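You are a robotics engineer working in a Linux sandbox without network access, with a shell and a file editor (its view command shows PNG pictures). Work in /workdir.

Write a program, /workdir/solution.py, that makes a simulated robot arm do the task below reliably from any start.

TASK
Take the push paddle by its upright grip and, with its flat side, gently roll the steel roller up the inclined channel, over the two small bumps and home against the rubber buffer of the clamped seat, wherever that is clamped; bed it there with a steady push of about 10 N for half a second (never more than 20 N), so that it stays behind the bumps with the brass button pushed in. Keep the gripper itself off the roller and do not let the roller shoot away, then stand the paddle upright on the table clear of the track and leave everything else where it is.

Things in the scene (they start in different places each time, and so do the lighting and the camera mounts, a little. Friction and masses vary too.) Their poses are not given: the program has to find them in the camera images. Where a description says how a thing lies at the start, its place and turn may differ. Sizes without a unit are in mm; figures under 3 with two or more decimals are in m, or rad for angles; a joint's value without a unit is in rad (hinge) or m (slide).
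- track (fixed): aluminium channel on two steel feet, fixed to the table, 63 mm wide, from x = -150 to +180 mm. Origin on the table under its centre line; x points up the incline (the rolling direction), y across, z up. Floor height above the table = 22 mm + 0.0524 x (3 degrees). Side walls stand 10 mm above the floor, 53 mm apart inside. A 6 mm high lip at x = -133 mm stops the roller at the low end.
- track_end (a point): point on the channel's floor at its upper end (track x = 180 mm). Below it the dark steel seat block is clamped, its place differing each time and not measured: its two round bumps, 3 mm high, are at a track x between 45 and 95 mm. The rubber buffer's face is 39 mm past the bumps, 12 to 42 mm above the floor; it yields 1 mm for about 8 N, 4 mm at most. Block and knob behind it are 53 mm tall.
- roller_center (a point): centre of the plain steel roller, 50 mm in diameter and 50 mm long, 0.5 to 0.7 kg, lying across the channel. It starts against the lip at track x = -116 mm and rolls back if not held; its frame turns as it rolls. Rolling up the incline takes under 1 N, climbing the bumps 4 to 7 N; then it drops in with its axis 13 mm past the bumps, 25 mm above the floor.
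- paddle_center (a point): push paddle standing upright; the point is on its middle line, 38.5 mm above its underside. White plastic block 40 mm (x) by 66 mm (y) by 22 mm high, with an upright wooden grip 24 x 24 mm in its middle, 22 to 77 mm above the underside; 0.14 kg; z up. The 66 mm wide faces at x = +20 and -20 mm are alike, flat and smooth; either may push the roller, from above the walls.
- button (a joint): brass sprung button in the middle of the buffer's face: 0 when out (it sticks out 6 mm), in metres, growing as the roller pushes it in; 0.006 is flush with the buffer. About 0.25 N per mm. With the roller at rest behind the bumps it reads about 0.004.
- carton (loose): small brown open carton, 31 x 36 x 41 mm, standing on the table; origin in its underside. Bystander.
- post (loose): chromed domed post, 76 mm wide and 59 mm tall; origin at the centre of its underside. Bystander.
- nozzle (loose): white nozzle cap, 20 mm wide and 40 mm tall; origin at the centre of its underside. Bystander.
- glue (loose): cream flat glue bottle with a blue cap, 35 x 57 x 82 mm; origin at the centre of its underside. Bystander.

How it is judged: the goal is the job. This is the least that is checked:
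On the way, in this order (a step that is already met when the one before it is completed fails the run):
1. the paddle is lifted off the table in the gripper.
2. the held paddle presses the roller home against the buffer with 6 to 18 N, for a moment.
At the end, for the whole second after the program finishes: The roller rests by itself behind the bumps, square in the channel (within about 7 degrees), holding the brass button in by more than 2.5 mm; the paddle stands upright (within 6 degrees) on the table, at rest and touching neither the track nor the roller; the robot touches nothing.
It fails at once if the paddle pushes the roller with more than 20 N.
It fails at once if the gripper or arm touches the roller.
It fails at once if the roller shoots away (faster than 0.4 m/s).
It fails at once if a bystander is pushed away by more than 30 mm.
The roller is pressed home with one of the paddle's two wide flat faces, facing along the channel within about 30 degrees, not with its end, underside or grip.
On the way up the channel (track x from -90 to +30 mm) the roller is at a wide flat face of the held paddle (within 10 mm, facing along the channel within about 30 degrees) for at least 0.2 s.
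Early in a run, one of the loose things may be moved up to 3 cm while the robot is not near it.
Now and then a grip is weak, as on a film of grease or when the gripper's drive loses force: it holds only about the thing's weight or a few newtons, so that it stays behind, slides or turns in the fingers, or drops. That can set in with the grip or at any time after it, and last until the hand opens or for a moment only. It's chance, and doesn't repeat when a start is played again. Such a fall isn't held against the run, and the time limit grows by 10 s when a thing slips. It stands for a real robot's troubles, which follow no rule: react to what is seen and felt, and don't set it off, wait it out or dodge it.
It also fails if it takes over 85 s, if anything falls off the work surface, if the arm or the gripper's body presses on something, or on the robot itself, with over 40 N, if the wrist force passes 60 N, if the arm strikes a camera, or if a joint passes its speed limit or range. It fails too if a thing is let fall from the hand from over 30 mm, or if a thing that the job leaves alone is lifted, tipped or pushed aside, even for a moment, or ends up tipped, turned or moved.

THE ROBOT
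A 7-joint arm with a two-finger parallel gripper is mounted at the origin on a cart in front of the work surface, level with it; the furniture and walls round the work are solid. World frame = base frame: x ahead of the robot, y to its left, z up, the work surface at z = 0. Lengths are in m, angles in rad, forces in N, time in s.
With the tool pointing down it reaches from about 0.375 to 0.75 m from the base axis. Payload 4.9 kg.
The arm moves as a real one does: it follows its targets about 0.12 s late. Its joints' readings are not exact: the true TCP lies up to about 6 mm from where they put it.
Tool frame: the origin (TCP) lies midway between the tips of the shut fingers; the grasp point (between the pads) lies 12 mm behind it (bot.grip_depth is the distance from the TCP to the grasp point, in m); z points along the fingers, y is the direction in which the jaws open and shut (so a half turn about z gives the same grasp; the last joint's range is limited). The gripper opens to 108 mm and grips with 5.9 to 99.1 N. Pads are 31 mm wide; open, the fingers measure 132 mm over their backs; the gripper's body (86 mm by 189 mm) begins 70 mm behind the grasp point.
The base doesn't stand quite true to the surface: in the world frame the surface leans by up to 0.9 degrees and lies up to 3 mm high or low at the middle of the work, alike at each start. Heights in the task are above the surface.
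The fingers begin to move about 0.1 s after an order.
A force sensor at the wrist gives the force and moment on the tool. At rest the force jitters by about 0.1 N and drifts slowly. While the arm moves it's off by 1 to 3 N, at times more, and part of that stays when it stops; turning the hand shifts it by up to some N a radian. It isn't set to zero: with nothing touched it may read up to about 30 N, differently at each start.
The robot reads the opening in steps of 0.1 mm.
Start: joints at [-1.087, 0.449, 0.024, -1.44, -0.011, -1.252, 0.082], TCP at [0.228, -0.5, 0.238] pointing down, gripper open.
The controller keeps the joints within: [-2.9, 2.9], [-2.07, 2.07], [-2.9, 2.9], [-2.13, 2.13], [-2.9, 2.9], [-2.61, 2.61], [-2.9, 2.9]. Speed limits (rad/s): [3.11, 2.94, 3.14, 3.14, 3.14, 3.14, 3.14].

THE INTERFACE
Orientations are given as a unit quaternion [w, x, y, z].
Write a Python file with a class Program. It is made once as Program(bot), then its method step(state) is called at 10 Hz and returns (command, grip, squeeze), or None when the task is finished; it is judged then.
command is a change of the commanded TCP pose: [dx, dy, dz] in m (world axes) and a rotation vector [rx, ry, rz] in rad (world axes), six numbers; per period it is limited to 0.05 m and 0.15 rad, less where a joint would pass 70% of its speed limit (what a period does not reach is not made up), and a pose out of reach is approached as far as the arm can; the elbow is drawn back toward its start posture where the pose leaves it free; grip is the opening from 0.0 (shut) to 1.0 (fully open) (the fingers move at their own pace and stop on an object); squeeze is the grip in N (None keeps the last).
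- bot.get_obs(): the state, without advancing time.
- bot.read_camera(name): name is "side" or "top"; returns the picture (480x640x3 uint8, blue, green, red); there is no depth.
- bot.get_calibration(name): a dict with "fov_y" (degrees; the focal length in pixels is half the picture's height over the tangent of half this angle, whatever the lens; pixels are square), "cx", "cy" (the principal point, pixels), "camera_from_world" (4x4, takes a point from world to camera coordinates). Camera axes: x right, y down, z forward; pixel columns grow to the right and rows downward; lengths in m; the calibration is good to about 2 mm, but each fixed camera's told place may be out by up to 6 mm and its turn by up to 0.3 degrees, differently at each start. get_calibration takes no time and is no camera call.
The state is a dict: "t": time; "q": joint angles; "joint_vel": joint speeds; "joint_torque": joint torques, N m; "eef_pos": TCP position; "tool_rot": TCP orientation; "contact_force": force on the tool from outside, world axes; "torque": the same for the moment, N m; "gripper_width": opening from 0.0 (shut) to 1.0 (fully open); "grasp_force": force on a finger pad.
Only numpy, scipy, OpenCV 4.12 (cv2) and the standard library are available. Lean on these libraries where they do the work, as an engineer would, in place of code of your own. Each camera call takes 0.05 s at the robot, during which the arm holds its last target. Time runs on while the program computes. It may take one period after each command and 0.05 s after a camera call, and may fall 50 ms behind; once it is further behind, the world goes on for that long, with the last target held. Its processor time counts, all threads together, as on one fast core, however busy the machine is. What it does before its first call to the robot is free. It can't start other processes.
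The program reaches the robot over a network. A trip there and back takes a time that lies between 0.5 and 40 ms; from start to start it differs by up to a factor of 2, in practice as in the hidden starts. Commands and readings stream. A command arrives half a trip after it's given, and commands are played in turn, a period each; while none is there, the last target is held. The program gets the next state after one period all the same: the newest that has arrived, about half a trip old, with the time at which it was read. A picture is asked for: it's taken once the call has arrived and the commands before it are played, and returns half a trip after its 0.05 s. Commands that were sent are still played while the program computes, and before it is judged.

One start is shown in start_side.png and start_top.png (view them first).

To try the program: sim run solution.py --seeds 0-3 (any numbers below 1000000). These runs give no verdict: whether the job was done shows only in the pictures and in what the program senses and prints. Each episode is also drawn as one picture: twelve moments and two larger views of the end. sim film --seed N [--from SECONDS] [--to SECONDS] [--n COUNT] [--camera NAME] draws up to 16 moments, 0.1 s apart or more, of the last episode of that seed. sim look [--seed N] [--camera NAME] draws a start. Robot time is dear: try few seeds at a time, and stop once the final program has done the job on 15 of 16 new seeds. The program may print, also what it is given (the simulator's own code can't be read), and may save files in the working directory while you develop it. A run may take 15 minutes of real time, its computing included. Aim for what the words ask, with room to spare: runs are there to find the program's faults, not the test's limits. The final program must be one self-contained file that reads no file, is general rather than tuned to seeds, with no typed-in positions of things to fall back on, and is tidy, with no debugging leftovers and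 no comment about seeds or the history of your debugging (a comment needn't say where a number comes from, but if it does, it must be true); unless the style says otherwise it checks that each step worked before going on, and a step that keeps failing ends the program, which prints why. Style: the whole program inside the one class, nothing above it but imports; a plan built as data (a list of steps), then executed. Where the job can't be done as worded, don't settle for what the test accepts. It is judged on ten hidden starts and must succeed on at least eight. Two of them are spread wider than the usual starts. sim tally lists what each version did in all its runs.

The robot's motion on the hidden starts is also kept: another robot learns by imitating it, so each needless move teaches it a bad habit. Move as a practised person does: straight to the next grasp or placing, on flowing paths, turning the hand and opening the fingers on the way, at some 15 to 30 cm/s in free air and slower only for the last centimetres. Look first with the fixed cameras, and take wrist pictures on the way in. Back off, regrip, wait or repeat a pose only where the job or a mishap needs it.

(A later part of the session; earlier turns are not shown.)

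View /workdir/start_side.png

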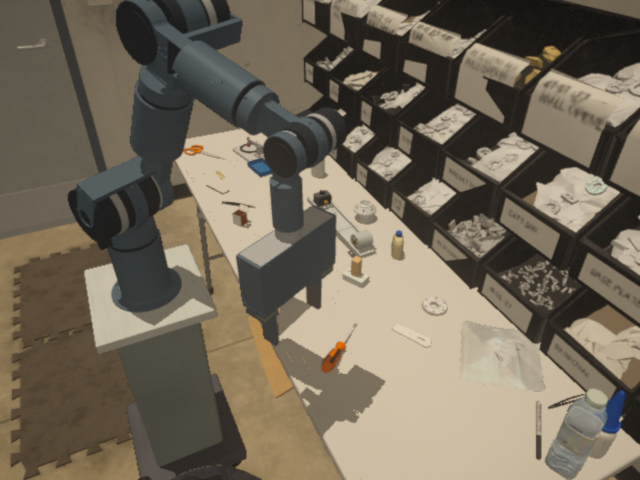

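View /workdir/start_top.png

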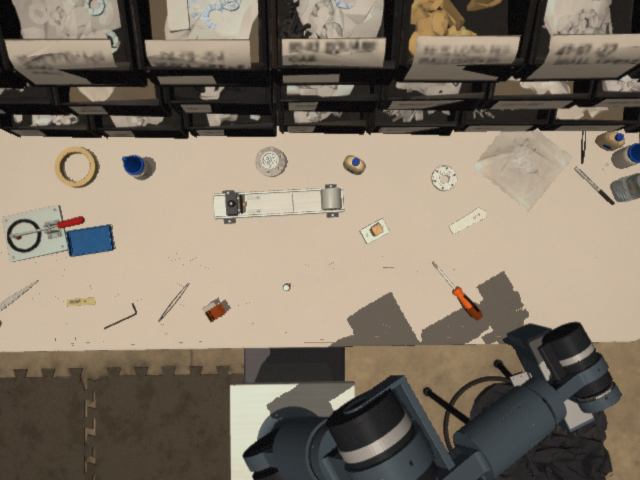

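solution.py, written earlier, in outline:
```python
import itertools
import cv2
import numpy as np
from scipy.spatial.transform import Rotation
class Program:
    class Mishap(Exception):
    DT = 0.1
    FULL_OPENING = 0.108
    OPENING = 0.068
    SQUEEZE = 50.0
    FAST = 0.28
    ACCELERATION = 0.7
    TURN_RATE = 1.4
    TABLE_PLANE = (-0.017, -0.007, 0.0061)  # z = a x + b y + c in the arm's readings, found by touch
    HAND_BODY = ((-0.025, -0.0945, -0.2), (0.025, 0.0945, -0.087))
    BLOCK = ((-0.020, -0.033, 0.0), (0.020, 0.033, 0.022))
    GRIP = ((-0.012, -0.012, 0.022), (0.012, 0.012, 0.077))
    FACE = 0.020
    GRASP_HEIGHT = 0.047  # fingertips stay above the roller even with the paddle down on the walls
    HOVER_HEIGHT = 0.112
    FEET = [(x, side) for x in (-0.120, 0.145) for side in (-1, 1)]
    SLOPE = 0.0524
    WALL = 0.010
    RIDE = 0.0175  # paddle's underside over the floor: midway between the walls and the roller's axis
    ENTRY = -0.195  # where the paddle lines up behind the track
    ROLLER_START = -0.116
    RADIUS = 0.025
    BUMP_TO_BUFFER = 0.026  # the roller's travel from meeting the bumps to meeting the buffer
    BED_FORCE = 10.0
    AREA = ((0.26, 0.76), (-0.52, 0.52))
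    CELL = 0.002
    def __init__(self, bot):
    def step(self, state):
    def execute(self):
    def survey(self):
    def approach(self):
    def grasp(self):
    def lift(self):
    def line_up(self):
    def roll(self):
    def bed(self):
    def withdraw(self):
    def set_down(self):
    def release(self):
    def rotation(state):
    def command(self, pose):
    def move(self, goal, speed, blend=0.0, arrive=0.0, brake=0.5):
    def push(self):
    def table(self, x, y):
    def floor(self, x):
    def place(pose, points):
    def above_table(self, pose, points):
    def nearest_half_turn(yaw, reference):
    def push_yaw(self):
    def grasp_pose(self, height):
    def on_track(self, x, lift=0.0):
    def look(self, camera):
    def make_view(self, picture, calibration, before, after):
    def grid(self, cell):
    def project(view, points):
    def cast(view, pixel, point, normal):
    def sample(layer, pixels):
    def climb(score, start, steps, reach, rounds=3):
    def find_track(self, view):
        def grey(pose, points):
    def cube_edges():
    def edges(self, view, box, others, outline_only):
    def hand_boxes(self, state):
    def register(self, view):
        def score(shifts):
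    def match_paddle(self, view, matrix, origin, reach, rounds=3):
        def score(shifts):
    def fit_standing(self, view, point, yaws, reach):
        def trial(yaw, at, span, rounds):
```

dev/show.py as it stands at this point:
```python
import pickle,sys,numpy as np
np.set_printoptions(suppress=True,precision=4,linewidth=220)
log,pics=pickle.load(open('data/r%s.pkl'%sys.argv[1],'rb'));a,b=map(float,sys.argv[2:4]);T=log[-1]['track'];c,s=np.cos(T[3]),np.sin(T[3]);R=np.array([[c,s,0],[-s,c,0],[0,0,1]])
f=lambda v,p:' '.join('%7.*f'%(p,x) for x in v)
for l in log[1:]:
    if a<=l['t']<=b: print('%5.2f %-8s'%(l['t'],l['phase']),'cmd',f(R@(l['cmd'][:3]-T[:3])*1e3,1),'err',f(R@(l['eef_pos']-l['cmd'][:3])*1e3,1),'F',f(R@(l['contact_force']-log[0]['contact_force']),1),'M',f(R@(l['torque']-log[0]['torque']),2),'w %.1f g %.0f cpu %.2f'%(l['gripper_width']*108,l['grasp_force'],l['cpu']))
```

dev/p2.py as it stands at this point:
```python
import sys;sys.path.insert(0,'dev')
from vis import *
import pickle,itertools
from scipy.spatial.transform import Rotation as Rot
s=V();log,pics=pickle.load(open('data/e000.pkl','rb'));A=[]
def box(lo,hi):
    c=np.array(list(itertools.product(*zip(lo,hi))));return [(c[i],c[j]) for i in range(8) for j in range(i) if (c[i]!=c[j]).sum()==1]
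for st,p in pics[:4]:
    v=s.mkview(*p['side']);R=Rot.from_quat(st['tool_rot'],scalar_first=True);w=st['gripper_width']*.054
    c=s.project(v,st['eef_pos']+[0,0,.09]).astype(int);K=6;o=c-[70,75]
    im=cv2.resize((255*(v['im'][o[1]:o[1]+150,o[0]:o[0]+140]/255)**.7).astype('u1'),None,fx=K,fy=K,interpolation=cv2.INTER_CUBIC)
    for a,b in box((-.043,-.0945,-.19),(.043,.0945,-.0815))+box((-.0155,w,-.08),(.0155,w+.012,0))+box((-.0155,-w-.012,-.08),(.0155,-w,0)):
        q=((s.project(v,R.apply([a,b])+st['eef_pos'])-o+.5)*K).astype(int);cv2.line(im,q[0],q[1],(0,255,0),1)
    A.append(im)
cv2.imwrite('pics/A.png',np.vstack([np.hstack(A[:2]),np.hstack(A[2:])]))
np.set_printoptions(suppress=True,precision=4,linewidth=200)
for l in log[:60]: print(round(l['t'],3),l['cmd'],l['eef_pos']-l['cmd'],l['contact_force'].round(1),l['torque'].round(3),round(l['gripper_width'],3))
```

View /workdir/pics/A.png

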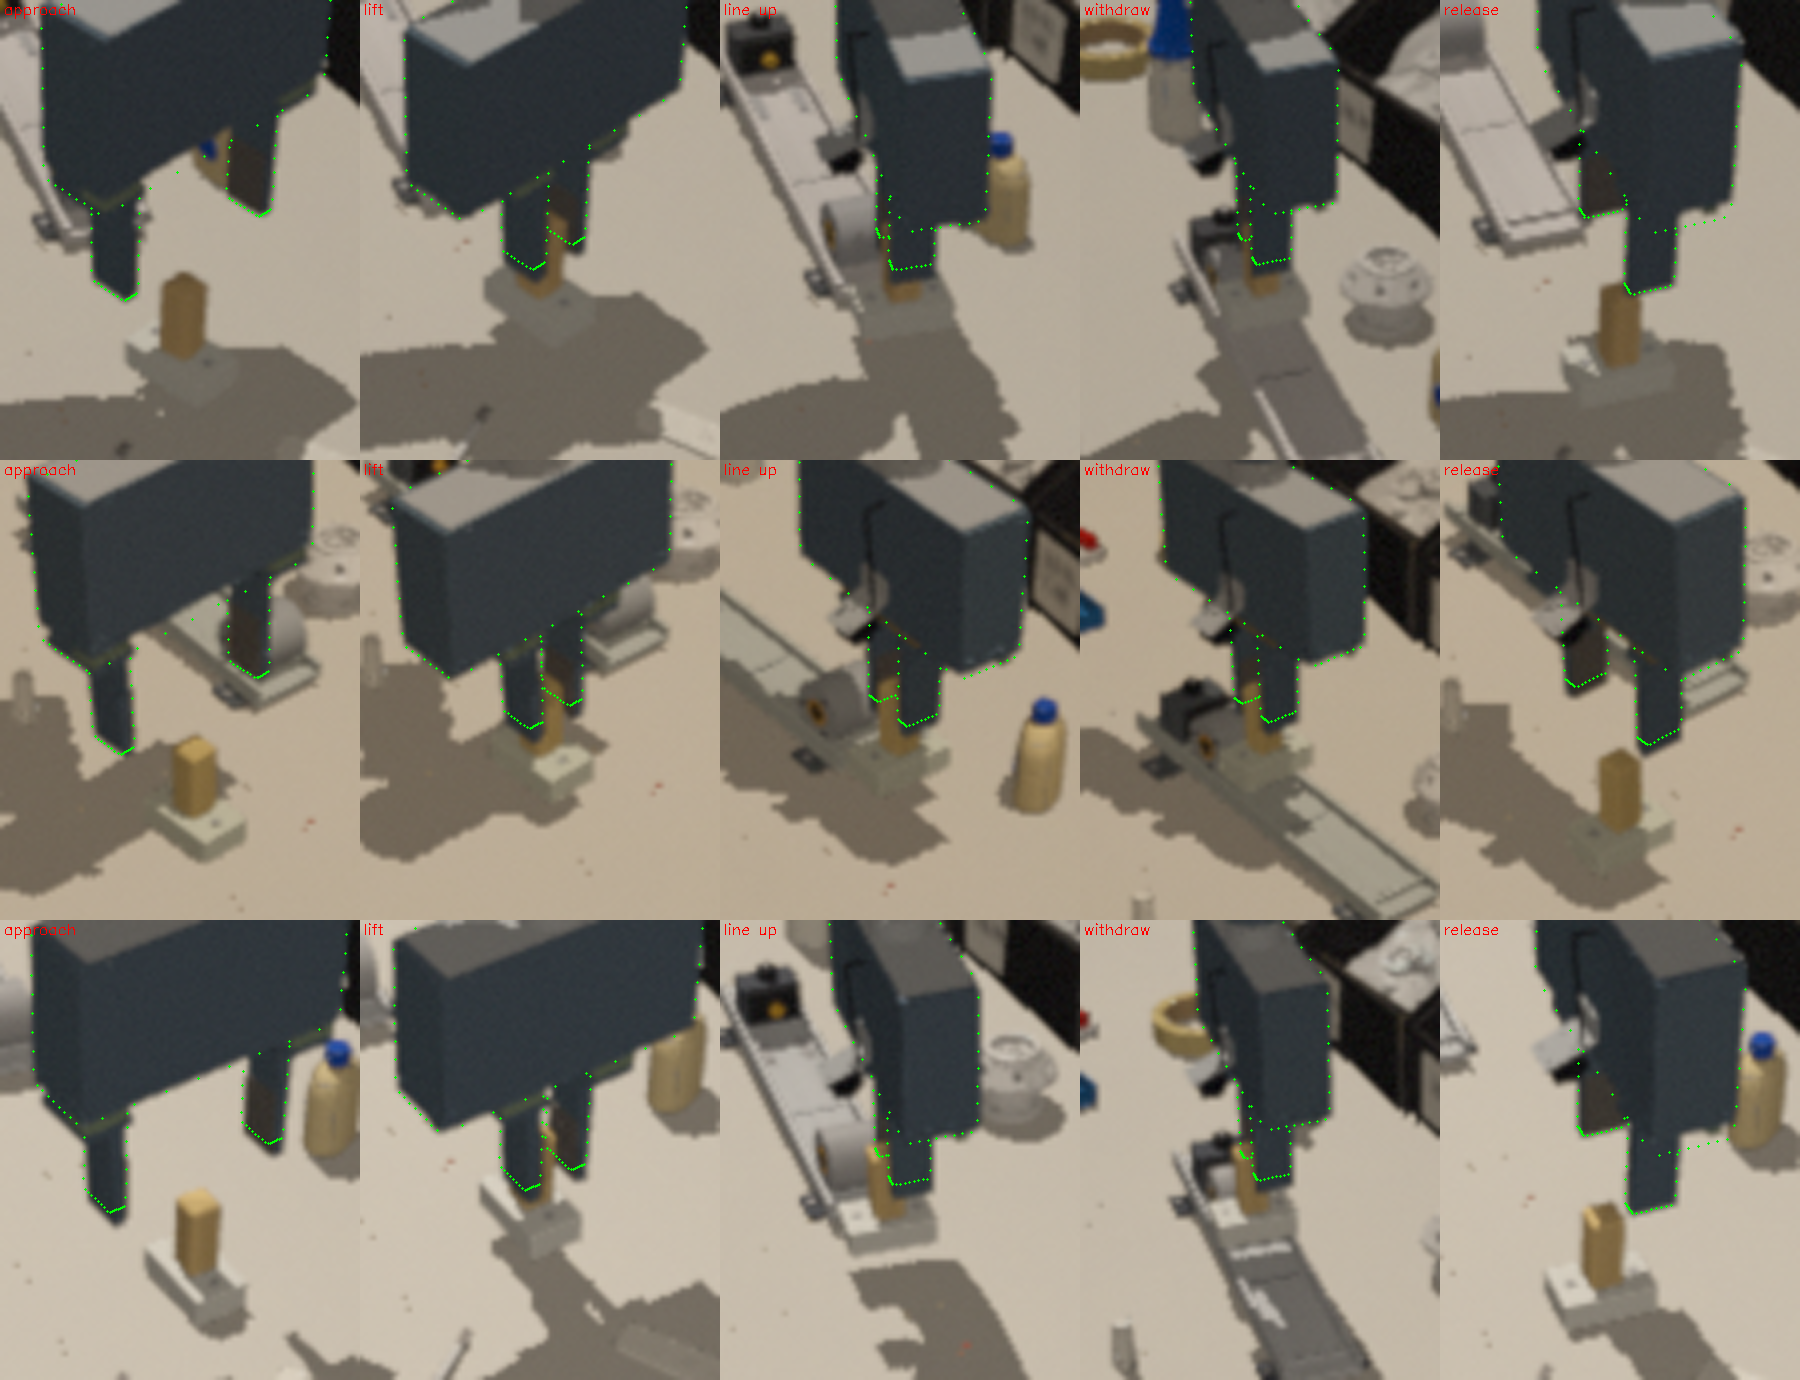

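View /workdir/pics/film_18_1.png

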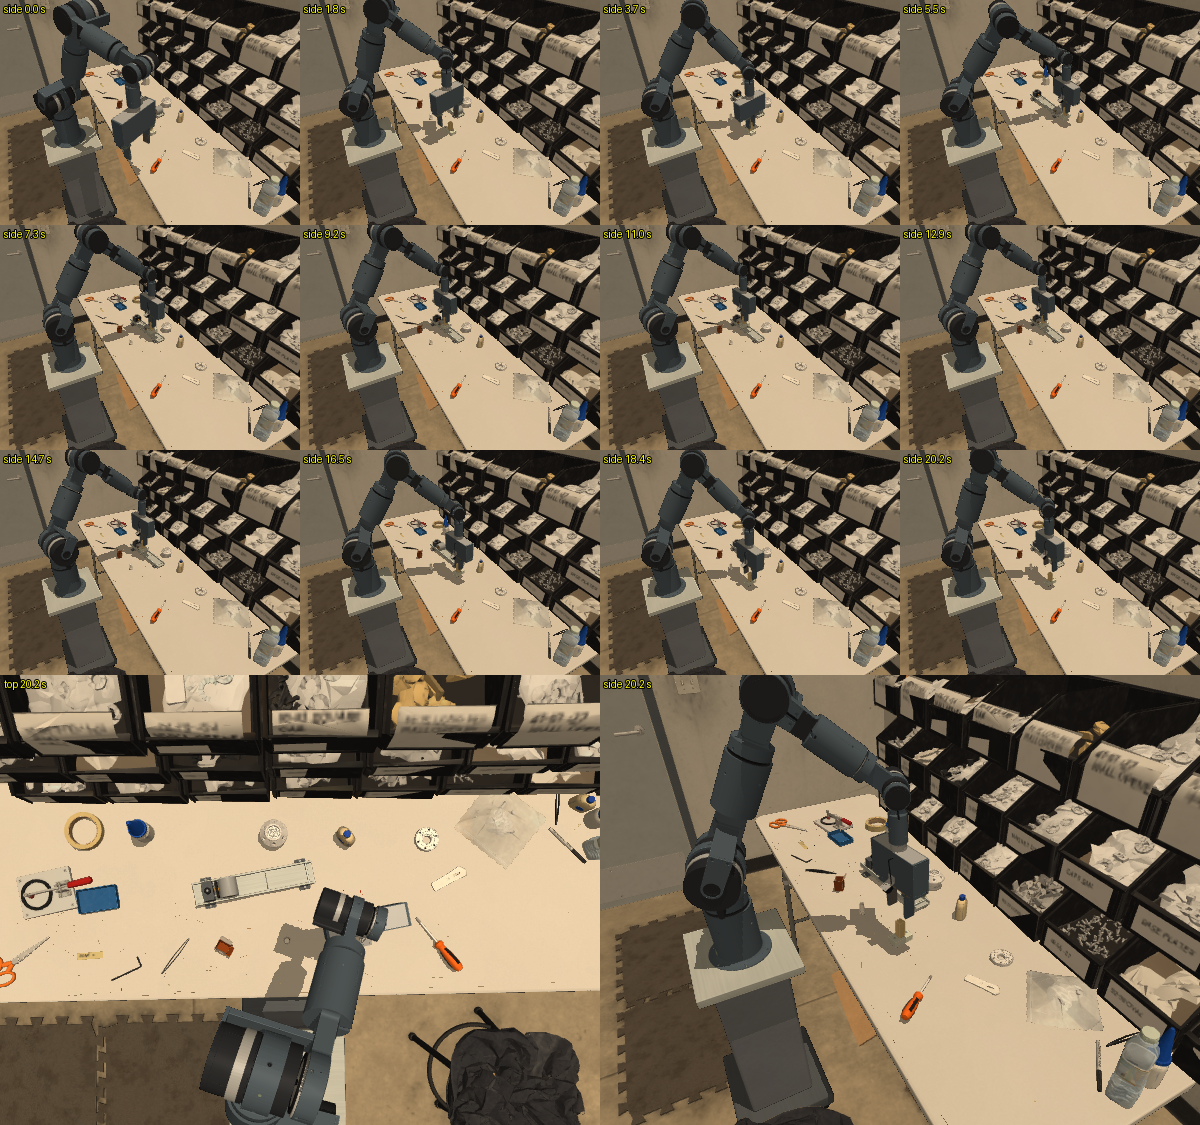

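```bash
cd /workdir; cat > dev/p4.py <<'E'
import sys;sys.path.insert(0,'.')
from solution import *
import pickle
np.set_printoptions(suppress=True,precision=2,linewidth=200)
s=Program(None)
def reg(v,st,sel,boxes=None):
    B=boxes or s.hand_boxes(st)
    parts=[s.edges(v,B[k],B[:k]+B[k+1:],True) for k in sel];P,N,W=map(np.concatenate,zip(*parts));W=W*(N[:,1]>-.3)
    def score(sh):
        a,b=(s.sample(v['grey'],P+d*N+sh[:,None]) for d in(-1,1));return np.clip(b-a,-.3,1.2)@W/W.sum()
    return s.climb(score,(0,0),(1,1),10,4)[0]
for id in sys.argv[1:]:
    log,pics=pickle.load(open('data/r%s.pkl'%id,'rb'))
    for ph,a in pics:
        if a[1]['fov_y']<45:continue
        v=s.make_view(*a);b,af=a[2:]
        print(id,'%-9s'%ph,'dt %.3f'%(af['t']-b['t']),'move px',s.project(v,af['eef_pos'])-s.project(v,b['eef_pos']),'fingers',reg(v,b,[1,2]),'body',reg(v,b,[0]))
log,pics=pickle.load(open('data/e000.pkl','rb'))
for st,p in pics:
    v=s.make_view(*p['side'],st,st);print('fingers',reg(v,st,[1,2]),'body',reg(v,st,[0]))
E
python3 dev/p4.py 211586 268150 161788; python3 dev/show.py 211586 7 14 | cut -c1-110|awk 'NR%2'; python3 dev/show.py 161788 7 14| cut -c1-110|awk 'NR%2'
```

```text
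211586 approach  dt 0.050 move px [ 0.97 -0.54] fingers [-0.12 -0.5 ] body [-0.25 -3.75]
211586 lift      dt 0.058 move px [ 0.06 -0.64] fingers [-0.12  0.  ] body [-0.12 -3.75]
211586 line up   dt 0.050 move px [-0.5  -0.96] fingers [-0.12 -0.5 ] body [ 0.   -3.75]
211586 withdraw  dt 0.050 move px [0.21 0.08] fingers [-0.38 -0.88] body [ 0.   -3.62]
211586 release   dt 0.050 move px [-0.02 -0.95] fingers [ 0.  -0.5] body [-0.25 -3.75]
268150 approach  dt 0.067 move px [ 0.39 -0.76] fingers [ 2.88 -0.25] body [ 2.5 -3.5]
268150 lift      dt 0.058 move px [ 0.04 -0.65] fingers [3.38 0.  ] body [ 2.5  -3.38]
268150 line up   dt 0.058 move px [ 0.91 -0.66] fingers [ 2.88 -0.12] body [ 2.62 -3.5 ]
268150 withdraw  dt 0.067 move px [ 0.42 -0.02] fingers [ 2.38 -0.5 ] body [ 2.5  -3.38]
268150 release   dt 0.067 move px [-0.09 -1.22] fingers [ 3.  -0.5] body [ 2.5  -3.62]
161788 approach  dt 0.067 move px [ 1.36 -0.77] fingers [ 1.25 -4.5 ] body [ 0.88 -7.75]
161788 lift      dt 0.058 move px [ 0.08 -0.65] fingers [ 1.25 -4.  ] body [ 0.62 -7.38]
161788 line up   dt 0.067 move px [-0.99 -1.15] fingers [ 1.   -4.38] body [ 0.25 -7.5 ]
161788 withdraw  dt 0.058 move px [0.24 0.04] fingers [ 0.62 -4.12] body [ 0.25 -6.62]
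161788 release   dt 0.058 move px [-0.02 -1.13] fingers [ 0.88 -4.25] body [ 0.38 -7.88]
fingers [-1.38 -2.12] body [-2.62 -6.5 ]
fingers [-0.88 -2.38] body [-1.38 -6.  ]
fingers [-0.5  -1.88] body [-1.  -5.5]
fingers [-0.5  -2.12] body [-0.88 -5.  ]
fingers [-0.25 -1.75] body [-0.75 -4.88]
 7.03 roll     cmd   -16.2     0.0    87.0 err   -11.3    -0.2    -0.1 F    -1.3     0.3    -1.3 M   -0.04    
 7.22 roll     cmd    -2.3     0.0    87.5 err    -7.0    -0.1    -0.2 F     0.1     0.4    -1.5 M   -0.05    
 7.42 roll     cmd     3.0    -0.0    87.8 err    -2.4    -0.1     0.0 F     0.0     0.9    -1.4 M   -0.05    
 7.62 roll     cmd     6.0     0.0    87.9 err    -2.3    -0.1     0.1 F    -0.7     0.5    -1.8 M   -0.03    
 7.83 roll     cmd     9.0     0.0    88.0 err    -2.1    -0.1     0.1 F    -0.5     0.4    -1.5 M   -0.06    
 8.03 roll     cmd    12.0    -0.0    88.2 err    -1.9    -0.1     0.1 F    -0.7     0.5    -1.6 M   -0.06    
 8.22 roll     cmd    15.0     0.0    88.3 err    -1.9    -0.1     0.1 F    -0.7     0.7    -1.0 M   -0.04    
 8.43 roll     cmd    18.0     0.0    88.4 err    -1.9    -0.1     0.0 F    -0.9     0.6    -1.1 M   -0.04    
 8.62 roll     cmd    21.0    -0.0    88.5 err    -3.3    -0.0     0.2 F    -6.6     0.4    -0.3 M   -0.04    
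 8.82 roll     cmd    24.0     0.0    88.7 err    -2.4    -0.1     0.1 F    -3.1     0.5    -1.4 M   -0.06    
 9.03 roll     cmd    27.0     0.0    88.8 err    -1.4    -0.1     0.0 F    -2.0     0.6    -0.8 M   -0.05    
 9.22 bed      cmd    30.0    -0.0    88.9 err    -1.4    -0.1     0.0 F    -1.0     0.7    -1.6 M   -0.05    
 9.43 bed      cmd    30.0    -0.0    88.9 err     0.2    -0.1     0.1 F    -0.1     0.4    -1.3 M   -0.05    
 9.62 bed      cmd    31.0    -0.0    89.0 err    -0.8    -0.1     0.1 F    -0.2     0.1    -1.3 M   -0.05    
 9.82 bed      cmd    32.0     0.0    89.0 err    -0.7    -0.1     0.1 F    -0.4     0.2    -1.5 M   -0.05    
10.03 bed      cmd    33.0     0.0    89.0 err    -0.7    -0.1     0.1 F    -0.3     0.6    -1.7 M   -0.04    
10.22 bed      cmd    34.0     0.0    89.1 err    -0.7    -0.1     0.1 F    -0.2     0.7    -1.3 M   -0.05    
10.43 bed      cmd    35.0     0.0    89.1 err    -0.7    -0.1     0.1 F    -0.3     0.3    -1.3 M   -0.06    
10.62 bed      cmd    36.0     0.0    89.2 err    -0.7    -0.1     0.1 F    -0.4     0.4    -1.3 M   -0.05    
10.82 bed      cmd    37.0    -0.0    89.2 err    -0.7    -0.1     0.1 F    -0.6     0.5    -1.3 M   -0.06    
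11.03 bed      cmd    38.0    -0.0    89.2 err    -0.7    -0.1     0.1 F    -0.3     0.4    -1.3 M   -0.05    
11.22 bed      cmd    39.0    -0.0    89.3 err    -0.7    -0.1     0.1 F    -0.3     0.5    -1.5 M   -0.06    
11.43 bed      cmd    40.0    -0.0    89.3 err    -0.7    -0.1     0.1 F    -0.6     0.5    -1.9 M   -0.05    
11.62 bed      cmd    41.0     0.0    89.4 err    -0.7    -0.1     0.1 F    -0.4     0.7    -1.3 M   -0.04    
11.82 bed      cmd    42.0     0.0    89.4 err    -1.1    -0.1     0.1 F    -1.7     0.5    -1.1 M   -0.07    
12.03 bed      cmd    43.0     0.0    89.5 err    -1.3    -0.1     0.2 F    -2.9     0.3    -1.3 M   -0.05    
12.22 bed      cmd    43.6    -0.0    89.5 err    -0.8    -0.1     0.1 F    -2.9     0.5    -0.9 M   -0.07    
12.43 bed      cmd    44.1    -0.0    89.5 err    -1.0    -0.1     0.2 F    -4.3     0.6    -0.6 M   -0.03    
12.62 bed      cmd    44.6     0.0    89.5 err    -1.2    -0.1     0.2 F    -5.8     0.5    -0.2 M   -0.03    
12.82 bed      cmd    44.9     0.0    89.5 err    -1.4    -0.0     0.2 F    -6.4     0.5    -0.3 M   -0.04    
13.03 bed      cmd    45.2    -0.0    89.6 err    -1.6    -0.0     0.2 F    -7.1     0.4    -0.2 M   -0.03    
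13.22 bed      cmd    45.4    -0.0    89.6 err    -1.7     0.0     0.2 F    -7.6     0.5    -0.1 M   -0.03    
13.43 bed      cmd    45.6    -0.0    89.6 err    -1.9     0.0     0.2 F    -7.8     0.5    -0.1 M   -0.03    
13.62 withdraw cmd    39.4    -0.0    92.5 err     4.3     0.1    -2.7 F    -5.0    -0.2    -2.6 M   -0.26    
13.82 withdraw cmd    26.4    -0.0    98.4 err     8.5    -0.3    -3.5 F    -0.4     1.2    -1.6 M   -0.06    
 7.02 roll     cmd   -46.1    -0.0    85.6 err   -12.2    -0.1    -0.4 F    -0.6    -0.5    -1.3 M    0.08    
 7.22 roll     cmd   -27.1     0.0    86.4 err   -11.2    -0.1    -0.3 F    -0.3    -0.1    -1.3 M    0.08    
 7.42 roll     cmd   -15.2    -0.0    86.9 err    -6.6    -0.0    -0.2 F    -0.5    -0.2    -1.4 M    0.07   -
 7.62 roll     cmd   -12.0    -0.0    87.0 err    -2.0     0.0    -0.0 F    -0.6    -0.1    -1.0 M    0.08    
 7.82 roll     cmd    -9.0    -0.0    87.2 err    -2.5    -0.2     0.1 F    -0.7     0.3    -1.2 M    0.08    
 8.02 roll     cmd    -6.0    -0.0    87.3 err    -2.1    -0.1     0.1 F    -0.8    -0.1    -1.0 M    0.08    
 8.22 roll     cmd    -3.0    -0.0    87.4 err    -2.0    -0.1     0.1 F    -0.8     0.2    -1.3 M    0.08    
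 8.42 roll     cmd     0.0     0.0    87.5 err    -2.0    -0.1     0.1 F    -0.8    -0.3    -1.3 M    0.08    
 8.62 roll     cmd     3.0     0.0    87.7 err    -2.1    -0.0     0.1 F    -2.3     0.1    -1.4 M    0.12    
 8.82 roll     cmd     6.0     0.0    87.8 err    -2.7     0.0     0.1 F    -4.1    -0.1    -0.7 M    0.13    
 9.02 roll     cmd     9.0     0.0    87.9 err    -1.9    -0.1     0.1 F    -2.2     0.4    -0.9 M    0.09    
 9.22 roll     cmd    12.0    -0.0    88.1 err    -1.7    -0.1     0.1 F    -1.4    -0.1    -1.7 M    0.10    
 9.42 bed      cmd    15.0    -0.0    88.2 err    -1.6    -0.1     0.1 F    -0.6     0.3    -1.3 M    0.07    
 9.62 bed      cmd    15.0    -0.0    88.2 err     0.2    -0.0     0.1 F    -0.2     0.2    -1.3 M    0.09   -
 9.82 bed      cmd    16.0    -0.0    88.2 err    -0.8    -0.1     0.2 F    -0.3     0.2    -1.6 M    0.07   -
10.02 bed      cmd    17.0    -0.0    88.3 err    -0.8    -0.1     0.1 F    -0.2     0.2    -1.4 M    0.08   -
10.22 bed      cmd    18.0    -0.0    88.3 err    -0.8    -0.1     0.1 F    -0.3    -0.0    -1.5 M    0.08   -
10.42 bed      cmd    19.0    -0.0    88.4 err    -0.8    -0.1     0.1 F    -0.2     0.1    -1.3 M    0.07   -
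10.62 bed      cmd    20.0    -0.0    88.4 err    -0.8    -0.1     0.1 F    -0.2    -0.1    -1.6 M    0.08   -
10.82 bed      cmd    21.0    -0.0    88.4 err    -0.8    -0.1     0.1 F    -0.4    -0.2    -1.3 M    0.09   -
11.02 bed      cmd    22.0    -0.0    88.5 err    -0.8    -0.1     0.1 F    -0.4    -0.0    -1.4 M    0.08   -
11.22 bed      cmd    23.0    -0.0    88.5 err    -0.8    -0.1     0.1 F    -0.1    -0.0    -1.2 M    0.06   -
11.42 bed      cmd    24.0     0.0    88.6 err    -0.8    -0.1     0.1 F    -0.1    -0.2    -1.2 M    0.08   -
11.62 bed      cmd    25.0     0.0    88.6 err    -0.8    -0.1     0.1 F    -0.0    -0.1    -1.5 M    0.08   -
11.82 bed      cmd    26.0     0.0    88.7 err    -1.1    -0.0     0.1 F    -1.5    -0.1    -0.9 M    0.11    
12.02 bed      cmd    27.0     0.0    88.7 err    -1.2     0.0     0.1 F    -2.1     0.2    -1.1 M    0.19    
12.22 bed      cmd    28.0     0.0    88.7 err    -1.1    -0.0     0.1 F    -3.0    -0.1    -0.8 M    0.17    
12.42 bed      cmd    28.5    -0.0    88.8 err    -1.2    -0.0     0.1 F    -4.8     0.1    -0.6 M    0.16    
12.62 bed      cmd    28.9    -0.0    88.8 err    -1.4    -0.1     0.1 F    -6.0    -0.1    -0.6 M    0.12    
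12.82 bed      cmd    29.2     0.0    88.8 err    -1.5    -0.1     0.2 F    -6.6     0.0    -0.6 M    0.10    
13.02 bed      cmd    29.5     0.0    88.8 err    -1.7    -0.1     0.2 F    -7.2    -0.0    -0.6 M    0.10    
13.22 bed      cmd    29.8    -0.0    88.8 err    -1.9    -0.1     0.2 F    -7.6    -0.1    -0.7 M    0.09    
13.42 bed      cmd    30.0    -0.0    88.8 err    -2.0    -0.1     0.2 F    -8.1    -0.0    -0.5 M    0.08    
13.62 bed      cmd    30.1     0.0    88.8 err    -2.1    -0.1     0.2 F    -8.2    -0.1    -0.4 M    0.06    
13.82 withdraw cmd    23.9    -0.0    91.7 err     4.1    -0.1    -2.7 F    -6.3    -0.3    -2.3 M    0.03
```

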